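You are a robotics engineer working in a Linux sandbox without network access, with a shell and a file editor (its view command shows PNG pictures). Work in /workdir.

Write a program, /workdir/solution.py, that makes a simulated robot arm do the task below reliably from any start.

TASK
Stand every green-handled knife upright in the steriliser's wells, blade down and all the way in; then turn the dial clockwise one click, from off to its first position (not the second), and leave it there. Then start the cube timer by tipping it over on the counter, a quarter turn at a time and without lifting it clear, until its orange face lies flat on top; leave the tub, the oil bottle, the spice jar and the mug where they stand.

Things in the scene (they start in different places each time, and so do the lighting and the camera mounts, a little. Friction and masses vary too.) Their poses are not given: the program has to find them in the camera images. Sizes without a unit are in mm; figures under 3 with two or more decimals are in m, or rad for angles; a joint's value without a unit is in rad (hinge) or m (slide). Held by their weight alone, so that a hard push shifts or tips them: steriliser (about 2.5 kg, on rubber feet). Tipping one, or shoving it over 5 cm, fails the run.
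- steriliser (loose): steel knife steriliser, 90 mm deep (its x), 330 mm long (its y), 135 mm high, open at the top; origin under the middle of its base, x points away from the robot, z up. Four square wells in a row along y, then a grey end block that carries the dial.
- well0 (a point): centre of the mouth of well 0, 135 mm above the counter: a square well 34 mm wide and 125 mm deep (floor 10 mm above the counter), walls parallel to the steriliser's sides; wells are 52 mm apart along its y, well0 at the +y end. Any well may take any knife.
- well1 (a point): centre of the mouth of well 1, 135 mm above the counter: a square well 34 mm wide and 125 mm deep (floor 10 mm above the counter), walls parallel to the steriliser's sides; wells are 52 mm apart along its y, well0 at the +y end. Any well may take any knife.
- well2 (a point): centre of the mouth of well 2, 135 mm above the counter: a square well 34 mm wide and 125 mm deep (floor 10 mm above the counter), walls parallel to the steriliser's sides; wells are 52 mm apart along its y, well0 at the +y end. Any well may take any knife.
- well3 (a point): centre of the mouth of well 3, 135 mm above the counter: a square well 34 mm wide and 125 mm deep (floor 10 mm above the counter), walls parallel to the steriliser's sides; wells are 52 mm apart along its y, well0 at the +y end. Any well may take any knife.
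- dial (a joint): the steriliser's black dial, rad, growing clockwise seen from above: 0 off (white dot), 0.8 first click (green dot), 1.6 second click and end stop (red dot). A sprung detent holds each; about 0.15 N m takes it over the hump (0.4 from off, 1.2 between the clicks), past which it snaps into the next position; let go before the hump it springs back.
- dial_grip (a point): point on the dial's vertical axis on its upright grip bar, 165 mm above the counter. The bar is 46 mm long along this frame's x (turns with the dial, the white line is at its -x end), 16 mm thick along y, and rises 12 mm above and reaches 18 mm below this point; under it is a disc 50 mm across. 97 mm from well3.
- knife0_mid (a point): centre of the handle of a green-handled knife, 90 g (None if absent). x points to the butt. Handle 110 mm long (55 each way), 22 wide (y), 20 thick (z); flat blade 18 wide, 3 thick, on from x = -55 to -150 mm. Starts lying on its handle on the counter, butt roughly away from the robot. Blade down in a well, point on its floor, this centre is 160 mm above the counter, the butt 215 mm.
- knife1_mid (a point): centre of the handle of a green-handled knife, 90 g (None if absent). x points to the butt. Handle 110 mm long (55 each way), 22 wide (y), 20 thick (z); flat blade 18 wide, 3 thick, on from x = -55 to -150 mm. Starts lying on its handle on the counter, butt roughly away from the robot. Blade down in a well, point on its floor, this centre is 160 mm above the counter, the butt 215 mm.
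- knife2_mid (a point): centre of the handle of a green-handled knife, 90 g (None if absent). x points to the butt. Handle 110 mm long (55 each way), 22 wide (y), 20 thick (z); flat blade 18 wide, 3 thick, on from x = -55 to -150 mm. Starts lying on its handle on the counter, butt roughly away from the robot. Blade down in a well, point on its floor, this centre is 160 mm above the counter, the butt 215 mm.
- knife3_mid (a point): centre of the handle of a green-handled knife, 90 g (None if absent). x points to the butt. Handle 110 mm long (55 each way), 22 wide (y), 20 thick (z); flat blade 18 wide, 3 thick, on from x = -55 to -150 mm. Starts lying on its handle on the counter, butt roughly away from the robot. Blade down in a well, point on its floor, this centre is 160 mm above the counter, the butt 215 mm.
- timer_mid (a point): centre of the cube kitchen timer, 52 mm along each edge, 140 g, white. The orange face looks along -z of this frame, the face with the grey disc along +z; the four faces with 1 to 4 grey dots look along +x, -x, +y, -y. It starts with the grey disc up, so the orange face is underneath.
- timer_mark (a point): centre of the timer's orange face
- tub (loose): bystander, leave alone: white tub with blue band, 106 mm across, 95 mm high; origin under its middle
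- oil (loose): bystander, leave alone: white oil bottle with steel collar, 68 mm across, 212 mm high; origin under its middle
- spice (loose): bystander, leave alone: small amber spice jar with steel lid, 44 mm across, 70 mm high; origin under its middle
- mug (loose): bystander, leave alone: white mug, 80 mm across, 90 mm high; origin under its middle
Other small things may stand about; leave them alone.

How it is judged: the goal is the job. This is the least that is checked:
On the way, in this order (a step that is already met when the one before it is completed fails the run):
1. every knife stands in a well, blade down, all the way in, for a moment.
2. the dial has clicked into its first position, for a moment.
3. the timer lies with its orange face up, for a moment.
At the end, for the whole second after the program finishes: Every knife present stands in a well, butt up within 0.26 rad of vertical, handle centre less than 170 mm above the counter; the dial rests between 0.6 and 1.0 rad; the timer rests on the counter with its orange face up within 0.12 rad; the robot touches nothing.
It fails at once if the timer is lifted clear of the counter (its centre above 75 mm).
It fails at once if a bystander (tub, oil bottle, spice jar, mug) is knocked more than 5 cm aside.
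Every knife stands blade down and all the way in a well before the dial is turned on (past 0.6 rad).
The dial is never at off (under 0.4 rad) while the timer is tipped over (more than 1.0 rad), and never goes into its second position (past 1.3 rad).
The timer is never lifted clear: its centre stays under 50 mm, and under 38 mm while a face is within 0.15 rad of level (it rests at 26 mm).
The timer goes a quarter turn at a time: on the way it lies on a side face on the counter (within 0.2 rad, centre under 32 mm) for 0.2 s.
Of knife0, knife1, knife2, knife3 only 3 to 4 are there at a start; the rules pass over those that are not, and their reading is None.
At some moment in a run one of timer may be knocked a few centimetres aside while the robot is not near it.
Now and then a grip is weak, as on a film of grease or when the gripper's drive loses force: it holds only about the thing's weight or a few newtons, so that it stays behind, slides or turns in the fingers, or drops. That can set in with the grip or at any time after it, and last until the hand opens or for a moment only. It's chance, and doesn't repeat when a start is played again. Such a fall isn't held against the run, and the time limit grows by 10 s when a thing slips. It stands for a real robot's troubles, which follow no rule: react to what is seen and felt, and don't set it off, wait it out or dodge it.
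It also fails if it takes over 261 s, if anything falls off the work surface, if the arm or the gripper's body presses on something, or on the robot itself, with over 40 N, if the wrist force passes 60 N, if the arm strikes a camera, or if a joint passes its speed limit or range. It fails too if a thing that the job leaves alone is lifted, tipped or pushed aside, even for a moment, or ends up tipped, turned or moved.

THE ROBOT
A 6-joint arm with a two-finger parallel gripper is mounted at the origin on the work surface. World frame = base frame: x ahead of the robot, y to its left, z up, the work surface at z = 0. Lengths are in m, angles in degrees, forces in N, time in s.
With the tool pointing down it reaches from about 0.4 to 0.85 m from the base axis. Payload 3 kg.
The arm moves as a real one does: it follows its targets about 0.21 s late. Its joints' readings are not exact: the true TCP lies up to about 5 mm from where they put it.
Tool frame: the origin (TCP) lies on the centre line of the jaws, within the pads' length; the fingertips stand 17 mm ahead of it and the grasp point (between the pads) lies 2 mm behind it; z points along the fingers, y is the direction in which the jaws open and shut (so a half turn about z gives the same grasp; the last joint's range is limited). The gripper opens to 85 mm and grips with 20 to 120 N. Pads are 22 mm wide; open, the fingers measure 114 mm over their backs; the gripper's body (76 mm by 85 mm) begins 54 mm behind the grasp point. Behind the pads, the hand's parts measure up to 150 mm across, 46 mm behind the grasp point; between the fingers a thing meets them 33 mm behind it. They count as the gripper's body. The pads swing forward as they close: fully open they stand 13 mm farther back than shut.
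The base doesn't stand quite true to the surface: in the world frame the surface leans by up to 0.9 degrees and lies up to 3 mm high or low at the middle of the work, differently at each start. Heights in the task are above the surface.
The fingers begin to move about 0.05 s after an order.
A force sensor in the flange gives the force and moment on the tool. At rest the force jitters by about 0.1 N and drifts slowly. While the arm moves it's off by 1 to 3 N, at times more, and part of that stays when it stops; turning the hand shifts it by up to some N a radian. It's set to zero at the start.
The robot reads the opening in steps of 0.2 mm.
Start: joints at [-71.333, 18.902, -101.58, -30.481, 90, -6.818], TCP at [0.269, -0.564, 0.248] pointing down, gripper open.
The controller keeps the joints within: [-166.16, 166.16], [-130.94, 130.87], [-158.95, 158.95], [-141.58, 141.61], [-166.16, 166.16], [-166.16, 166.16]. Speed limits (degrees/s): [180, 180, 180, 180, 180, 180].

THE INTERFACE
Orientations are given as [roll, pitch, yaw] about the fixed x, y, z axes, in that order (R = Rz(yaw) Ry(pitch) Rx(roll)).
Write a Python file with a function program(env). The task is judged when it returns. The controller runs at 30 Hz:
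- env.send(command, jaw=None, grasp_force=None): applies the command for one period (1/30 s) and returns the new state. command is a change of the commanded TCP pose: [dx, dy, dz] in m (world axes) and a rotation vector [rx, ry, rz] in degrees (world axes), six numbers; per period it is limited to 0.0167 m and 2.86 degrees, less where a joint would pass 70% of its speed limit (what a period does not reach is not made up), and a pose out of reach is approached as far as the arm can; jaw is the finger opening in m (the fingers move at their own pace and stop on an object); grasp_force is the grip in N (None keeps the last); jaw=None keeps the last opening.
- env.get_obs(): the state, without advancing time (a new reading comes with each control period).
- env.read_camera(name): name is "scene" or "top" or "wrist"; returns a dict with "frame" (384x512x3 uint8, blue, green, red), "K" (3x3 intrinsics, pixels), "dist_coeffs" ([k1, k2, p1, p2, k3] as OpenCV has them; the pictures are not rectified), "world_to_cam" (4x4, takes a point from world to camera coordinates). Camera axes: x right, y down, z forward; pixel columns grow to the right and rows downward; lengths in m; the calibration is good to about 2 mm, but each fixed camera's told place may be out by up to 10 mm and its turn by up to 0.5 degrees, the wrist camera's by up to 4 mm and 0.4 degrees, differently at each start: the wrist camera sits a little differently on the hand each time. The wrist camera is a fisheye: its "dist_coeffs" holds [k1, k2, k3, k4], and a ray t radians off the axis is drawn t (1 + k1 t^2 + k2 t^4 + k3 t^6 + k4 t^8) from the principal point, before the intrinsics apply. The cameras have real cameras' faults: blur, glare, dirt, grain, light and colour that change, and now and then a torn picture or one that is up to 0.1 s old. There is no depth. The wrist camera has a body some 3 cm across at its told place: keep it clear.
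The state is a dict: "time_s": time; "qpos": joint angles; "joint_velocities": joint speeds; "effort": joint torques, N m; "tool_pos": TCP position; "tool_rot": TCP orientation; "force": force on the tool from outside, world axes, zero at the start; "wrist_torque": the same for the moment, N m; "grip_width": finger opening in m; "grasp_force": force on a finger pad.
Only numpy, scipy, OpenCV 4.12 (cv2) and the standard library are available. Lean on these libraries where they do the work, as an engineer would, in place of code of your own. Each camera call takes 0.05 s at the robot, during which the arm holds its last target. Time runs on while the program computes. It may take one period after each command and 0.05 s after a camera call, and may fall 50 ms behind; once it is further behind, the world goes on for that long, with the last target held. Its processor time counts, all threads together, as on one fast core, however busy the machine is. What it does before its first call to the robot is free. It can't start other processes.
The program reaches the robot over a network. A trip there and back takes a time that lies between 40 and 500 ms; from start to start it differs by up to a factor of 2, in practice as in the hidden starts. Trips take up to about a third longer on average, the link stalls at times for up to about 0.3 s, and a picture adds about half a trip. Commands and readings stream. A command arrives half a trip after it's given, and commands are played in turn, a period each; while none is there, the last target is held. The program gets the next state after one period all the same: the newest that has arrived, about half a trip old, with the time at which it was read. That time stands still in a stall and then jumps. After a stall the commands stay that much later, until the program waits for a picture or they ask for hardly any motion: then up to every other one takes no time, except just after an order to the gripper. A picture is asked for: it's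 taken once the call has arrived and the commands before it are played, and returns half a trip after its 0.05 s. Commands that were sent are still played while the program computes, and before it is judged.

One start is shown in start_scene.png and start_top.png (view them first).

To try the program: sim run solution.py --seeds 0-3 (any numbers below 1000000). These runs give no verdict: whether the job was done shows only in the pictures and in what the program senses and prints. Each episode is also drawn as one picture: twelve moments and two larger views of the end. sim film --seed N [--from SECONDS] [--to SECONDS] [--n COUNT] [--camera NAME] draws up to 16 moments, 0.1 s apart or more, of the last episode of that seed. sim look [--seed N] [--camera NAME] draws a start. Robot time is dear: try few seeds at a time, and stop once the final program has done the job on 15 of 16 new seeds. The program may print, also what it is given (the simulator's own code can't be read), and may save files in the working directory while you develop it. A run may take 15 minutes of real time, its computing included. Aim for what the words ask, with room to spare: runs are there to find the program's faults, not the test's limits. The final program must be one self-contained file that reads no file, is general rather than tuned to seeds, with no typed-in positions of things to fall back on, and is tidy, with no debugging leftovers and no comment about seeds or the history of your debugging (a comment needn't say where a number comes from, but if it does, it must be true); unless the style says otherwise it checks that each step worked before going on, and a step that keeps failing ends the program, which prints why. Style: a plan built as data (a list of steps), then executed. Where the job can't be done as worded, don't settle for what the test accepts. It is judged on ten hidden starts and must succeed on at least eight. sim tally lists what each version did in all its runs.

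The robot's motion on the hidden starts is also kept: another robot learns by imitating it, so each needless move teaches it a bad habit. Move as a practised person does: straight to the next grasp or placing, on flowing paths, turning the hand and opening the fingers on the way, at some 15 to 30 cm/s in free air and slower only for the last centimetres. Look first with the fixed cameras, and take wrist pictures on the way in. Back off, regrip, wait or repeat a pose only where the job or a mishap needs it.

View /workdir/start_scene.png

View /workdir/start_top.png

```bash
cd /workdir; ls -la; sim --help; sim run --help; sim look --help; sim film --help; nproc; python3 -c "import cv2,scipy,numpy;print(cv2.__version__,scipy.__version__,numpy.__version__)"; pip list 2>/dev/null
```

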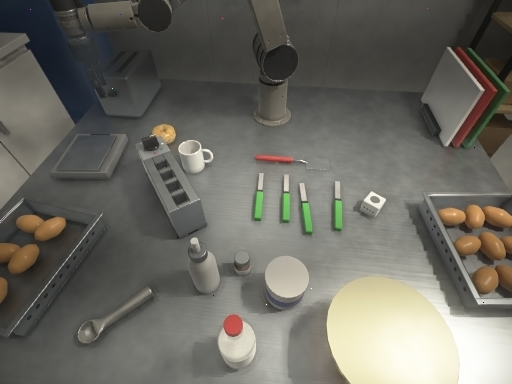

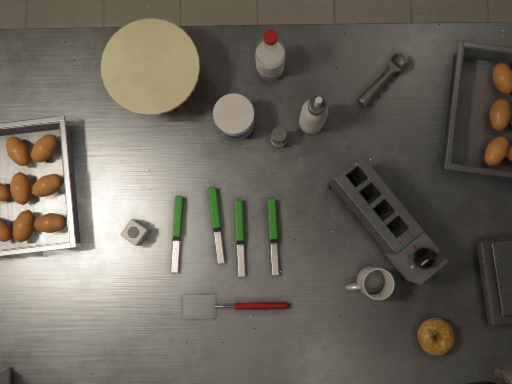

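```text
total 468
drwxr-xr-x  3 agent agent   4096 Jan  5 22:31 .
drwxr-xr-x 23 root  root    4096 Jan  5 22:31 ..
drwxr-xr-x  2 agent agent   4096 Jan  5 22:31 pics
-rw-r--r--  1 agent agent 203242 Jan  1  1970 start_scene.png
-rw-r--r--  1 agent agent 258421 Jan  1  1970 start_top.png
usage: sim [-h] {run,look,film,tally} ...

positional arguments:
  {run,look,film,tally}

options:
  -h, --help            show this help message and exit
usage: sim run [-h] [--seeds SEEDS] [--film] program

positional arguments:
  program

options:
  -h, --help     show this help message and exit
  --seeds SEEDS
  --film
usage: sim look [-h] [--seed SEED] [--camera CAMERA]

options:
  -h, --help       show this help message and exit
  --seed SEED
  --camera CAMERA
usage: sim film [-h] [--seed SEED] [--from START] [--to STOP] [--n N]
                [--camera CAMERA]

options:
  -h, --help       show this help message and exit
  --seed SEED
  --from START
  --to STOP
  --n N
  --camera CAMERA
4
4.12.0 1.16.1 2.3.5
```

```bash
cd /workdir; for s in 1 2 3; do sim look --seed $s --camera top; done; sim look --seed 1 --camera wrist;  sim look --seed 1; ls pics
```

```text
picture: /workdir/pics/look_1.png
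picture: /workdir/pics/look_2.png
picture: /workdir/pics/look_3.png
picture: /workdir/pics/look_4.png
picture: /workdir/pics/look_5.png
look_1.png
look_2.png
look_3.png
look_4.png
look_5.png
```

```bash
cd /workdir; python3 -c "
import cv2,numpy as np
I=[cv2.imread(f'pics/look_{i}.png') for i in range(1,6)]
print([i.shape for i in I])
I=[cv2.resize(i,(512,384)) for i in I]
cv2.imwrite('m.png',np.vstack([np.hstack(I[:3]),np.hstack(I[3:]+[I[0]*0])]))"
```

View /workdir/m.png

```text
[(384, 512, 3), (384, 512, 3), (384, 512, 3), (384, 512, 3), (384, 512, 3)]
```

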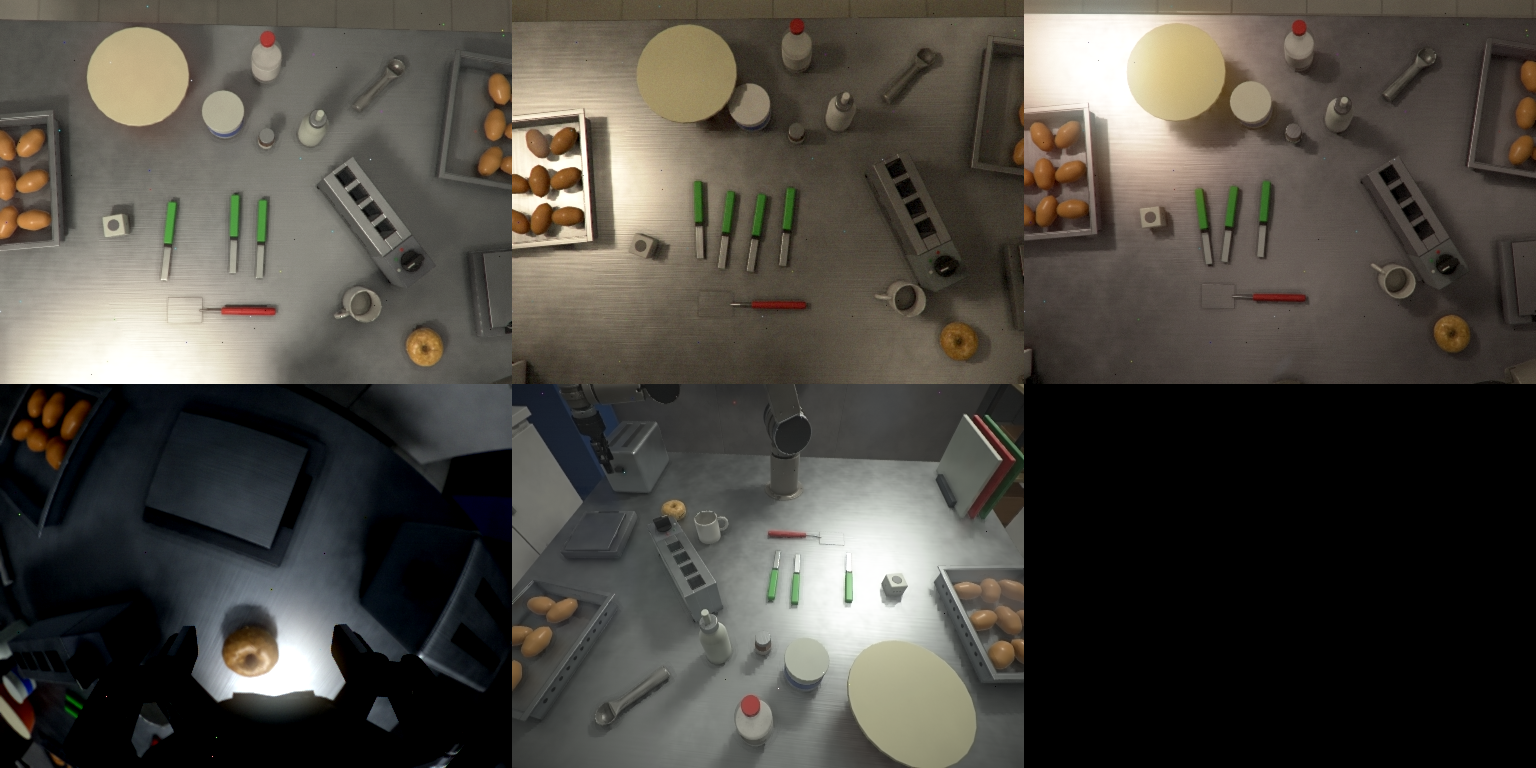

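```bash
cd /workdir; mkdir -p data; cat > cap.py <<'E'
import numpy as np, pickle, time, os
def program(env):
    d={'obs':env.get_obs()}
    for n in ('top','scene','wrist'):
        d[n]=env.read_camera(n)
    d['top2']=env.read_camera('top')
    d['scene2']=env.read_camera('scene')
    print(env.get_obs()['time_s'])
    tag='%08x'%(abs(hash(np.asarray(d['top']['world_to_cam']).tobytes()))%2**32)
    pickle.dump(d,open(f'/workdir/data/cap_{tag}.pkl','wb'))
    print(tag)
E
sim run cap.py --seeds 0-3; ls data; python3 -c "
import pickle,glob,numpy as np
np.set_printoptions(precision=4,suppress=True)
for f in sorted(glob.glob('data/*.pkl'))[:2]:
  d=pickle.load(open(f,'rb'));print(d['obs'])
  for n in ('top','scene','wrist'):
    c=d[n];print(n,c.keys(),c['K'],c['dist_coeffs'],np.linalg.inv(c['world_to_cam']),sep='\n')
"
```

```text
seed 0: ran (2.06 s)
  peaks (forces smoothed over 0.04 s; joint_speed as a share of its limit): {'wrist_N': 0.02, 'joint_speed': 0.0}
  printed:
    0.725
    ee24530d
seed 1: ran (1.92 s)
  peaks (forces smoothed over 0.04 s; joint_speed as a share of its limit): {'wrist_N': 0.02, 'joint_speed': 0.0}
  printed:
    0.6
    d182f4b6
seed 2: ran (2.13 s)
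  peaks (forces smoothed over 0.04 s; joint_speed as a share of its limit): {'wrist_N': 0.02, 'joint_speed': 0.0}
  printed:
    0.7917
    70d8957e
seed 3: ran (1.92 s)
  peaks (forces smoothed over 0.04 s; joint_speed as a share of its limit): {'wrist_N': 0.02, 'joint_speed': 0.0}
  printed:
    0.5917
    cb9b0d6f
4 run
cap_70d8957e.pkl
cap_cb9b0d6f.pkl
cap_d182f4b6.pkl
cap_ee24530d.pkl
{'time_s': 0.0, 'qpos': array([ -71.3245,   18.93  , -101.6009,  -30.4624,   89.9995,   -6.8171]), 'joint_velocities': array([-0.0315, -0.0319,  0.078 ,  0.0827,  0.0707, -0.0745]), 'effort': array([ -0.2484, -49.0275,  23.0486,  -5.6966,  -0.0084,  -0.0404]), 'tool_pos': array([ 0.2689, -0.5639,  0.2477]), 'tool_rot': array([-179.9923,    0.0681,  -64.5074]), 'force': array([0., 0., 0.]), 'wrist_torque': array([-0.0001,  0.001 ,  0.0007]), 'grasp_force': 0.0, 'grip_width': 0.085337}
top
dict_keys(['frame', 'K', 'dist_coeffs', 'world_to_cam'])
[[482.7733   0.     269.9   ]
 [  0.     482.7733 203.5533]
 [  0.       0.       1.    ]]
[-0.0103  0.      0.      0.      0.    ]
[[ 0.0018 -0.9968  0.08    0.4666]
 [-0.9991  0.0015  0.0415 -0.0288]
 [-0.0415 -0.08   -0.9959  1.2799]
 [ 0.      0.      0.      1.    ]]
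scene
dict_keys(['frame', 'K', 'dist_coeffs', 'world_to_cam'])
[[278.9333   0.     255.7667]
 [  0.     278.9333 191.7667]
 [  0.       0.       1.    ]]
[0. 0. 0. 0. 0.]
[[-0.0983  0.7671 -0.6339  1.0529]
 [ 0.9948  0.0928 -0.042   0.0422]
 [ 0.0266 -0.6347 -0.7723  0.7197]
 [ 0.      0.      0.      1.    ]]
wrist
dict_keys(['frame', 'K', 'dist_coeffs', 'world_to_cam'])
[[239.9552   0.     252.5688]
 [  0.     239.9584 200.2584]
 [  0.       0.       1.    ]]
[-0.0233 -0.0003 -0.0001 -0.0005]
[[-0.9024 -0.4135 -0.1215  0.3092]
 [-0.4309  0.8663  0.2527 -0.6232]
 [ 0.0007  0.2804 -0.9599  0.372 ]
 [ 0.      0.      0.      1.    ]]
{'time_s': 0.0, 'qpos': array([ -71.3205,   18.9299, -101.6016,  -30.4625,   90.0017,   -6.8182]), 'joint_velocities': array([-0.0395,  0.0583,  0.0246,  0.0557, -0.0081, -0.0747]), 'effort': array([ -0.5724, -49.4261,  22.9241,  -5.6235,   0.0088,  -0.008 ]), 'tool_pos': array([ 0.269 , -0.5639,  0.2477]), 'tool_rot': array([-179.9901,    0.0684,  -64.5023]), 'force': array([0., 0., 0.]), 'wrist_torque': array([-0.0052,  0.0008,  0.0039]), 'grasp_force': 0.0, 'grip_width': 0.085337}
top
dict_keys(['frame', 'K', 'dist_coeffs', 'world_to_cam'])
[[482.7733   0.     269.9   ]
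 [  0.     482.7733 203.5533]
 [  0.       0.       1.    ]]
[-0.0103  0.      0.      0.      0.    ]
[[ 0.0152 -0.9984  0.0549  0.4789]
 [-0.9999 -0.0148  0.0079 -0.0244]
 [-0.0071 -0.055  -0.9985  1.3095]
 [ 0.      0.      0.      1.    ]]
scene
dict_keys(['frame', 'K', 'dist_coeffs', 'world_to_cam'])
[[278.9333   0.     255.7667]
 [  0.     278.9333 191.7667]
 [  0.       0.       1.    ]]
[0. 0. 0. 0. 0.]
[[-0.1232  0.7621 -0.6356  1.0624]
 [ 0.9924  0.0932 -0.0806  0.0473]
 [-0.0022 -0.6407 -0.7678  0.7248]
 [ 0.      0.      0.      1.    ]]
wrist
dict_keys(['frame', 'K', 'dist_coeffs', 'world_to_cam'])
[[239.9552   0.     252.5688]
 [  0.     239.9584 200.2584]
 [  0.       0.       1.    ]]
[-0.0233 -0.0003 -0.0001 -0.0005]
[[-0.9023 -0.4135 -0.1215  0.3093]
 [-0.431   0.8662  0.2527 -0.6232]
 [ 0.0007  0.2804 -0.9599  0.372 ]
 [ 0.      0.      0.      1.    ]]
```

```bash
cd /workdir; mv data/cap_ee24530d.pkl data/s0.pkl; mv data/cap_d182f4b6.pkl data/s1.pkl; mv data/cap_70d8957e.pkl data/s2.pkl; mv data/cap_cb9b0d6f.pkl data/s3.pkl; mkdir -p look; time for s in $(seq 4 39); do for c in top wrist; do p=$(sim look --seed $s --camera $c | awk '{print $2}'); mv $p look/${c}_$s.png; done; done; python3 -c "
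import cv2,numpy as np
for c in ('top','wrist'):
  I=[cv2.imread(f'look/{c}_{i}.png') for i in range(4,20)]
  cv2.imwrite(f'm_{c}.png',np.vstack([np.hstack(I[k*4:k*4+4]) for k in range(4)]))"
```

View /workdir/m_top.png

View /workdir/m_wrist.png

```text

real	1m15.196s
user	0m1.709s
sys	0m0.377s
```

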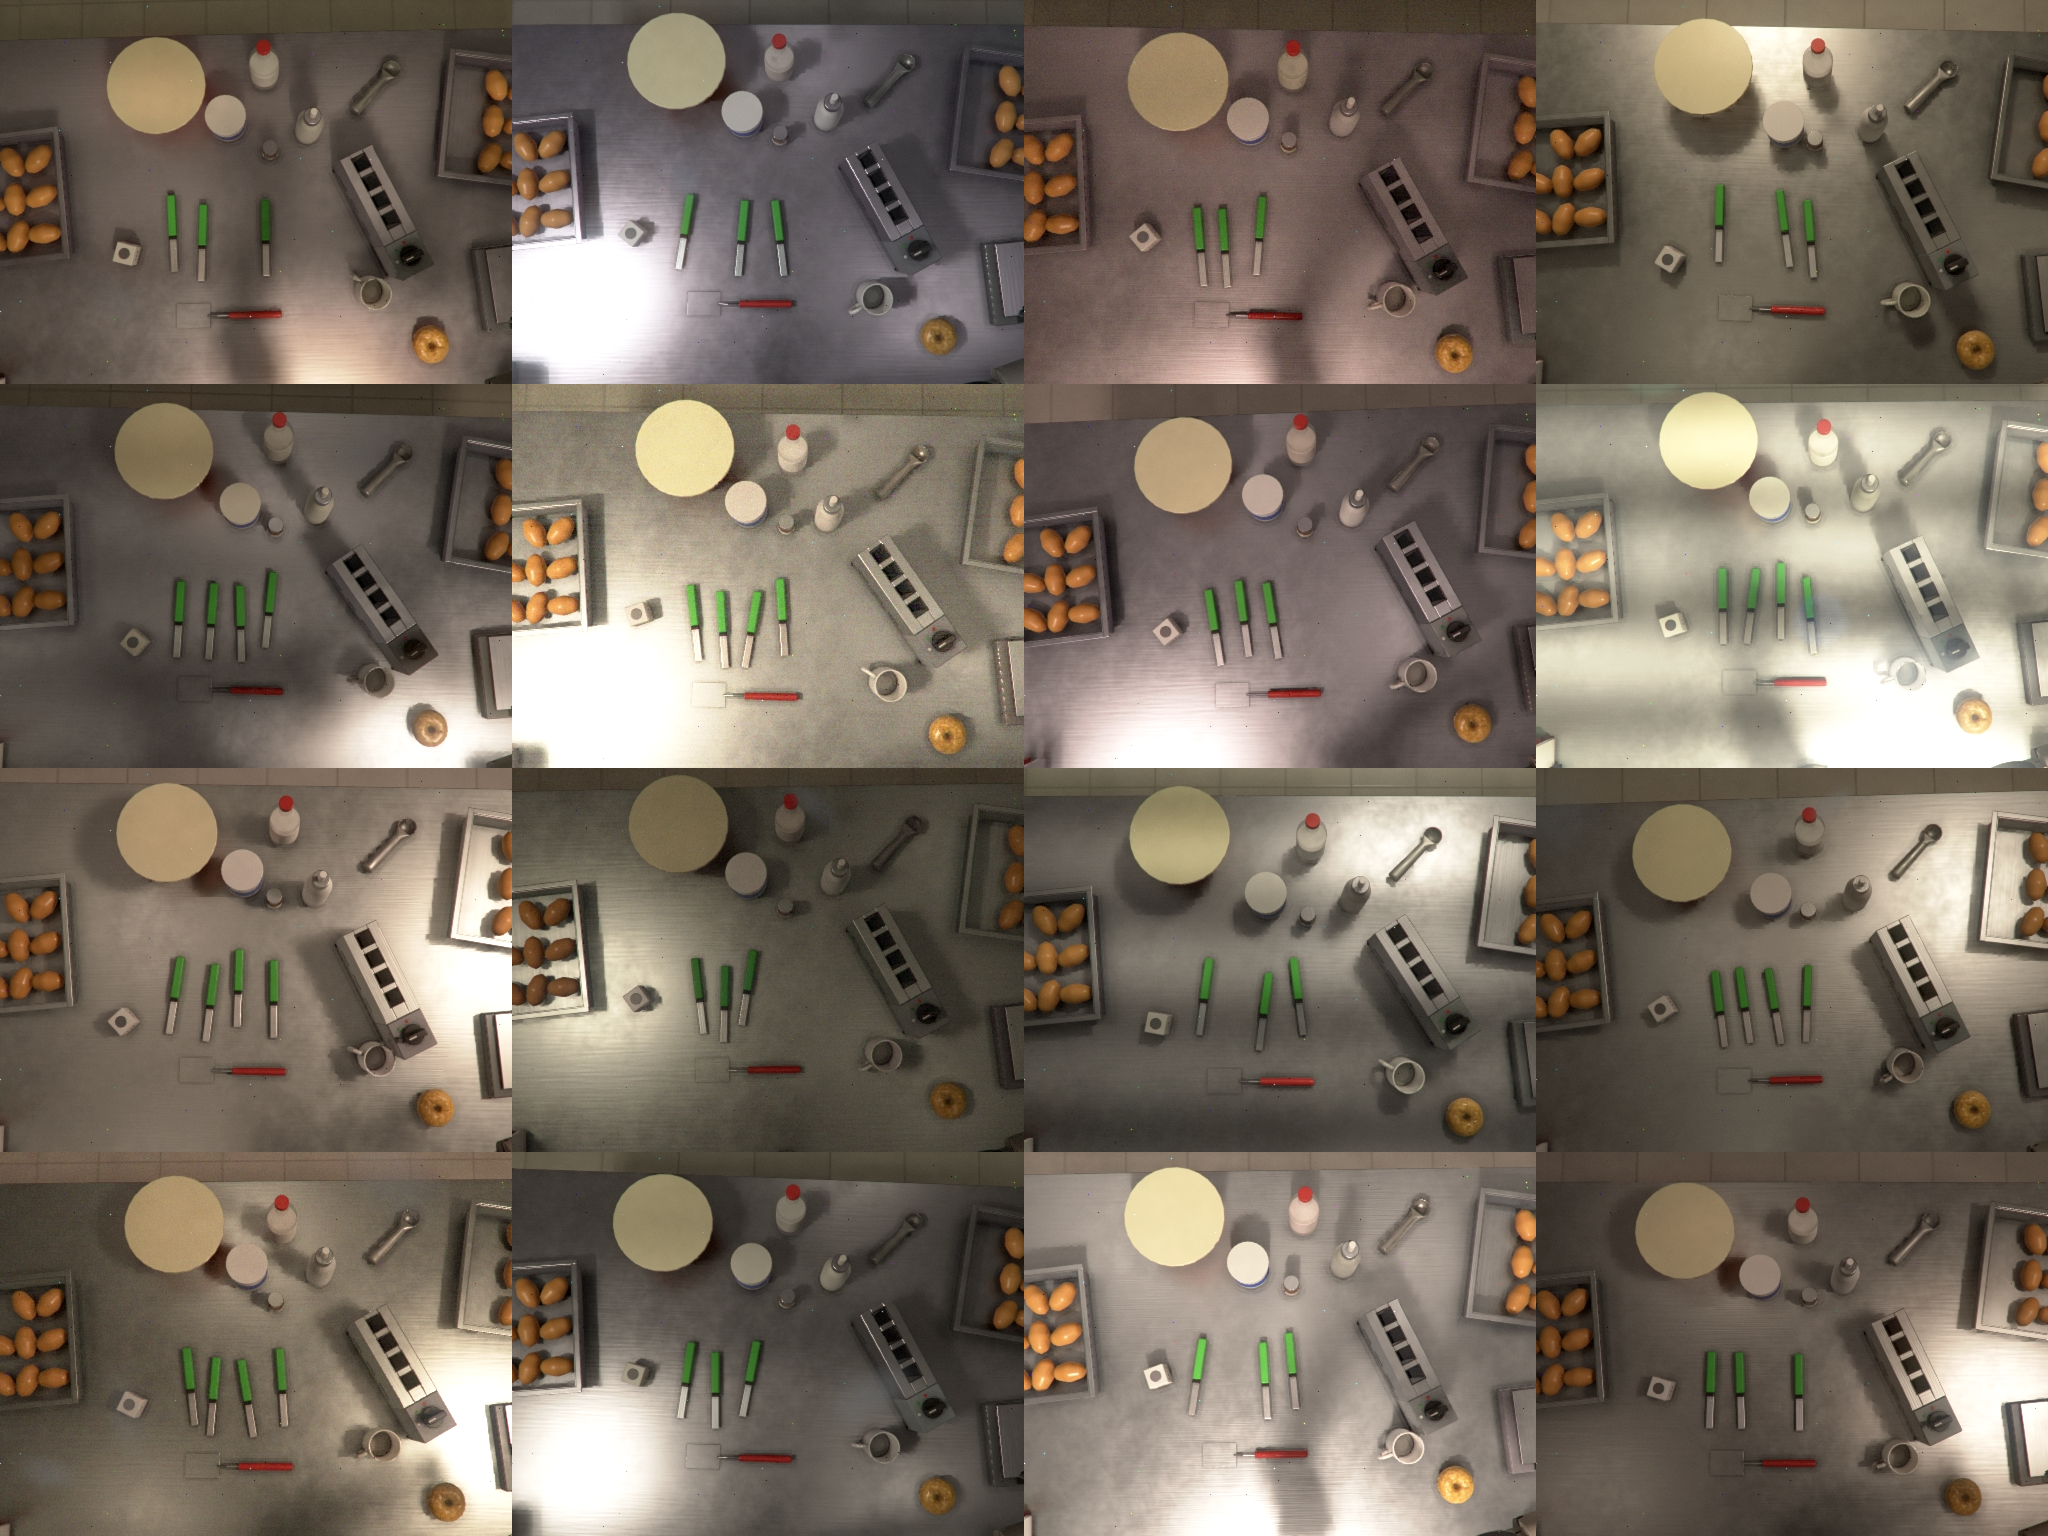

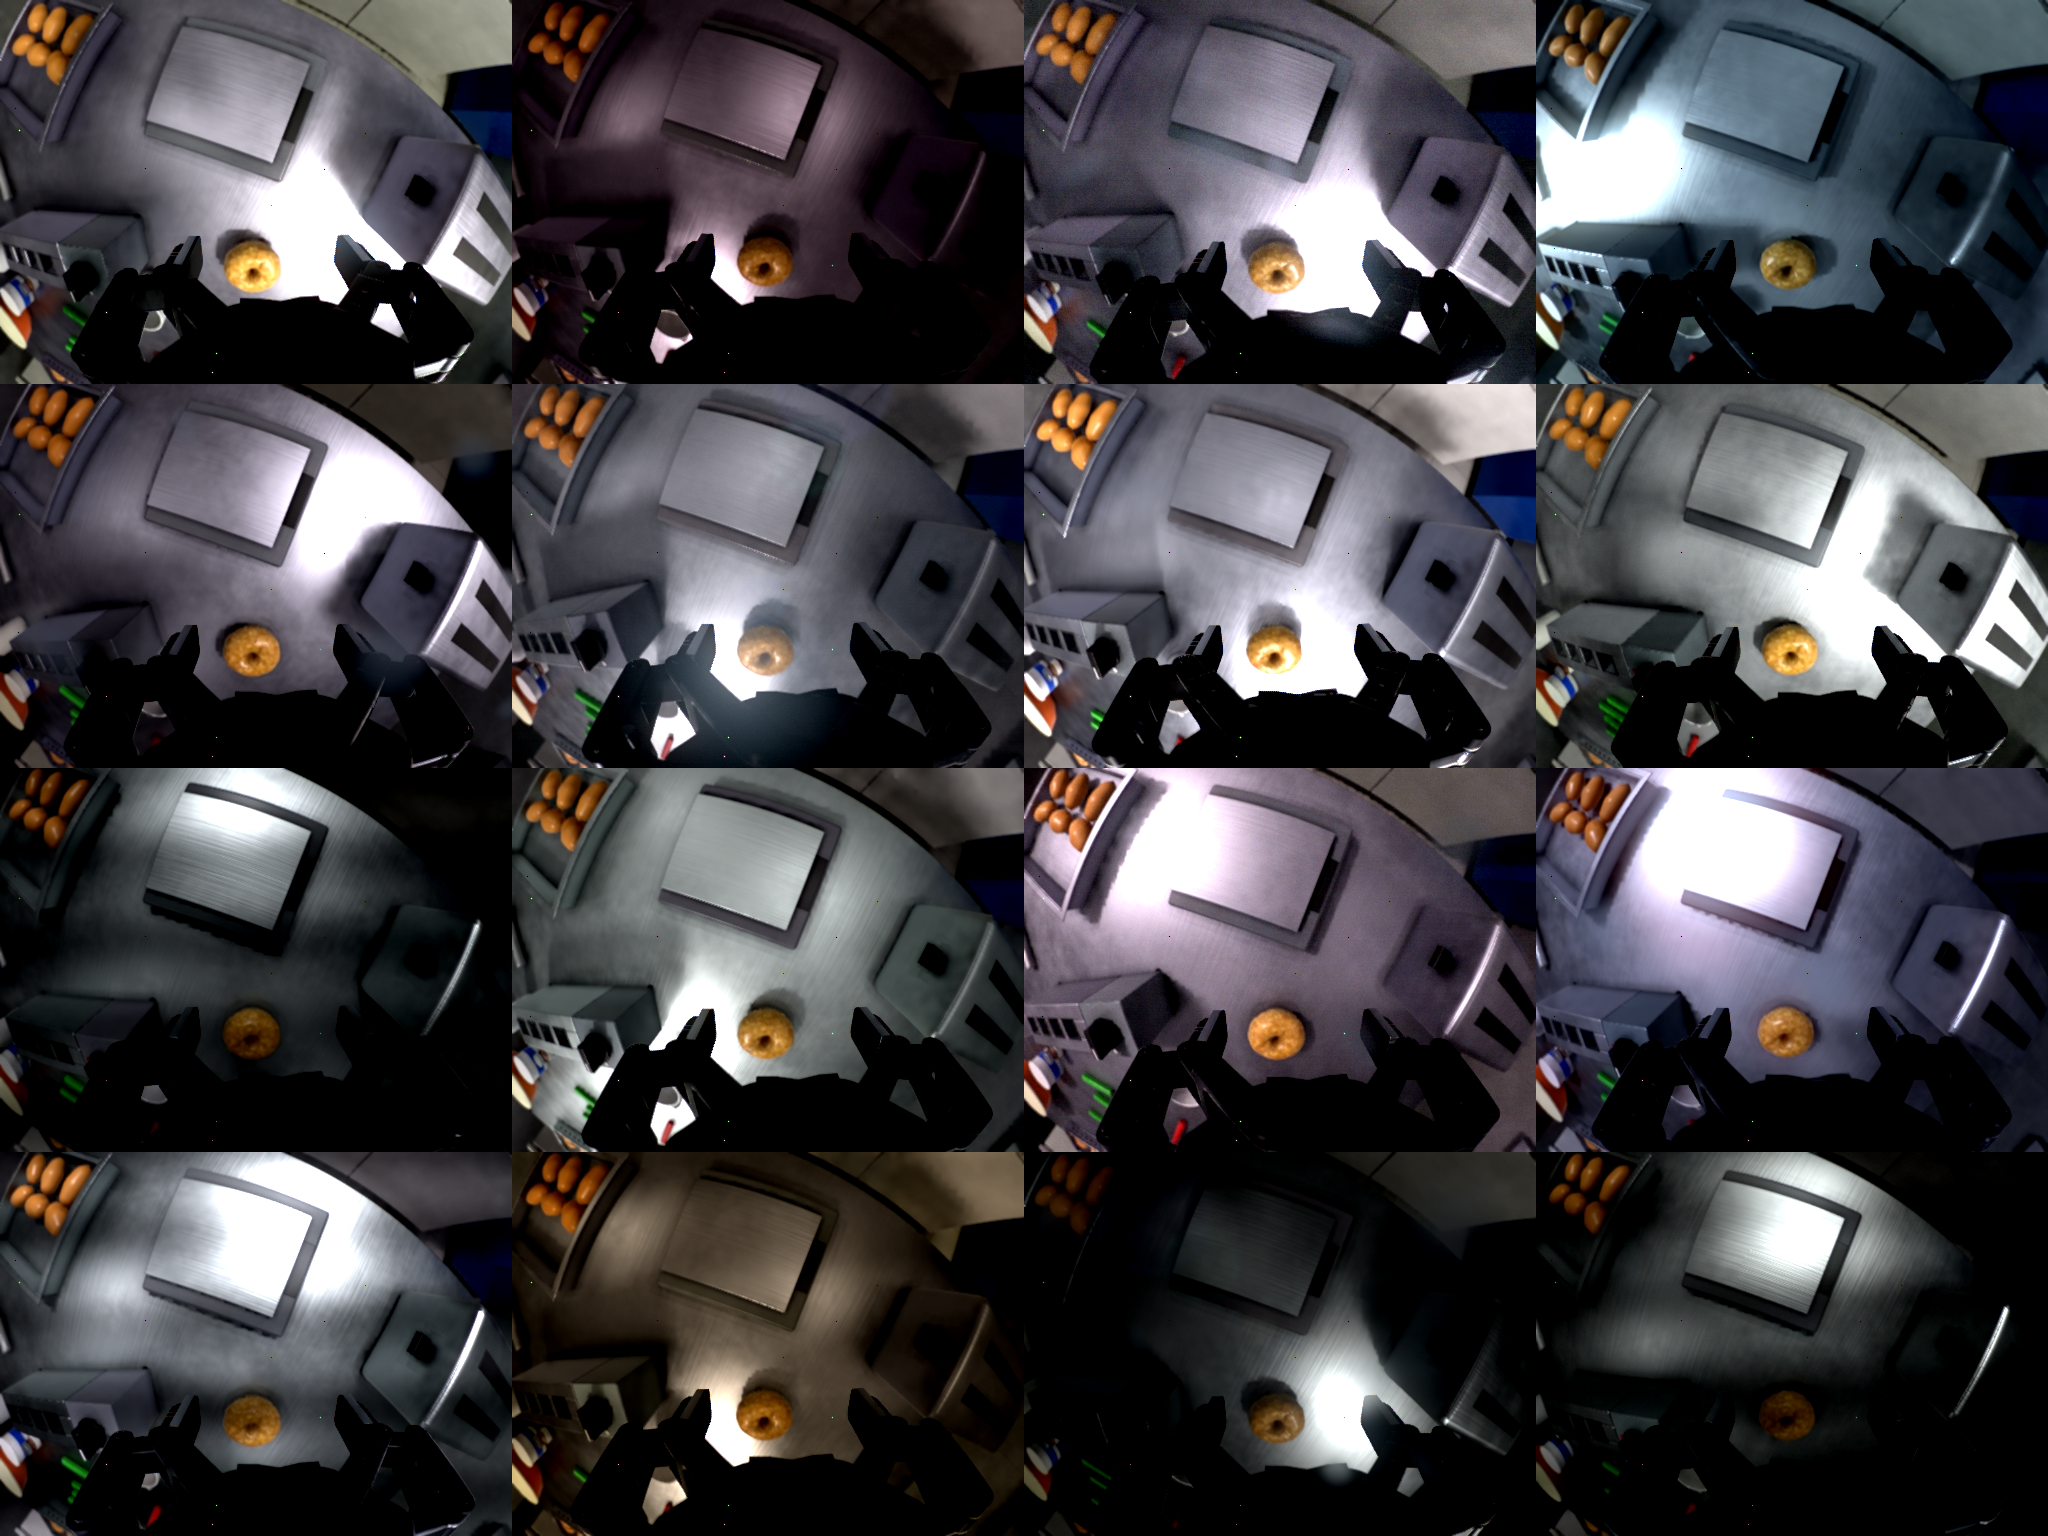

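```bash
cd /workdir; cat > lib.py <<'E'
import numpy as np, cv2, pickle
from scipy.spatial.transform import Rotation as Rot, Slerp
np.set_printoptions(precision=4,suppress=True,linewidth=160)
def project(c,P):
    T=np.asarray(c['world_to_cam']);K=np.asarray(c['K']);d=np.asarray(c['dist_coeffs'])
    Q=P@T[:3,:3].T+T[:3,3]
    r=np.hypot(Q[...,0],Q[...,1])+1e-12
    if len(d)==4:
        t=np.arctan2(r,Q[...,2]);s=t*(1+d[0]*t**2+d[1]*t**4+d[2]*t**6+d[3]*t**8)/r
    else:
        s=(1+d[0]*(r/Q[...,2])**2)/Q[...,2]
    return np.stack([K[0,0]*Q[...,0]*s+K[0,2],K[1,1]*Q[...,1]*s+K[1,2]],-1)
def rect(c,z,x0,x1,y0,y1,res):
    X,Y=np.meshgrid(np.arange(x1,x0,-res),np.arange(y1,y0,-res),indexing='ij')
    uv=project(c,np.stack([X,Y,X*0+z],-1)).astype(np.float32)
    return cv2.remap(c['frame'],uv[...,0],uv[...,1],cv2.INTER_CUBIC)
E
python3 -c "
from lib import *
d=pickle.load(open('data/s0.pkl','rb'))
o=[]
for z in (0.0,0.135):
  I=rect(d['top'],z,0.1,0.9,-0.6,0.6,0.001)
  for k in range(13):
    cv2.line(I,(k*100,0),(k*100,800),(255,255,0));cv2.putText(I,'%.1f'%(0.6-k*.1),(k*100,15),0,.5,(0,0,255))
  for k in range(9):
    cv2.line(I,(0,k*100),(1200,k*100),(255,255,0));cv2.putText(I,'%.1f'%(0.9-k*.1),(0,k*100),0,.5,(0,0,255))
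  o.append(I)
cv2.imwrite('m.png',np.vstack(o))"
```

View /workdir/m.png

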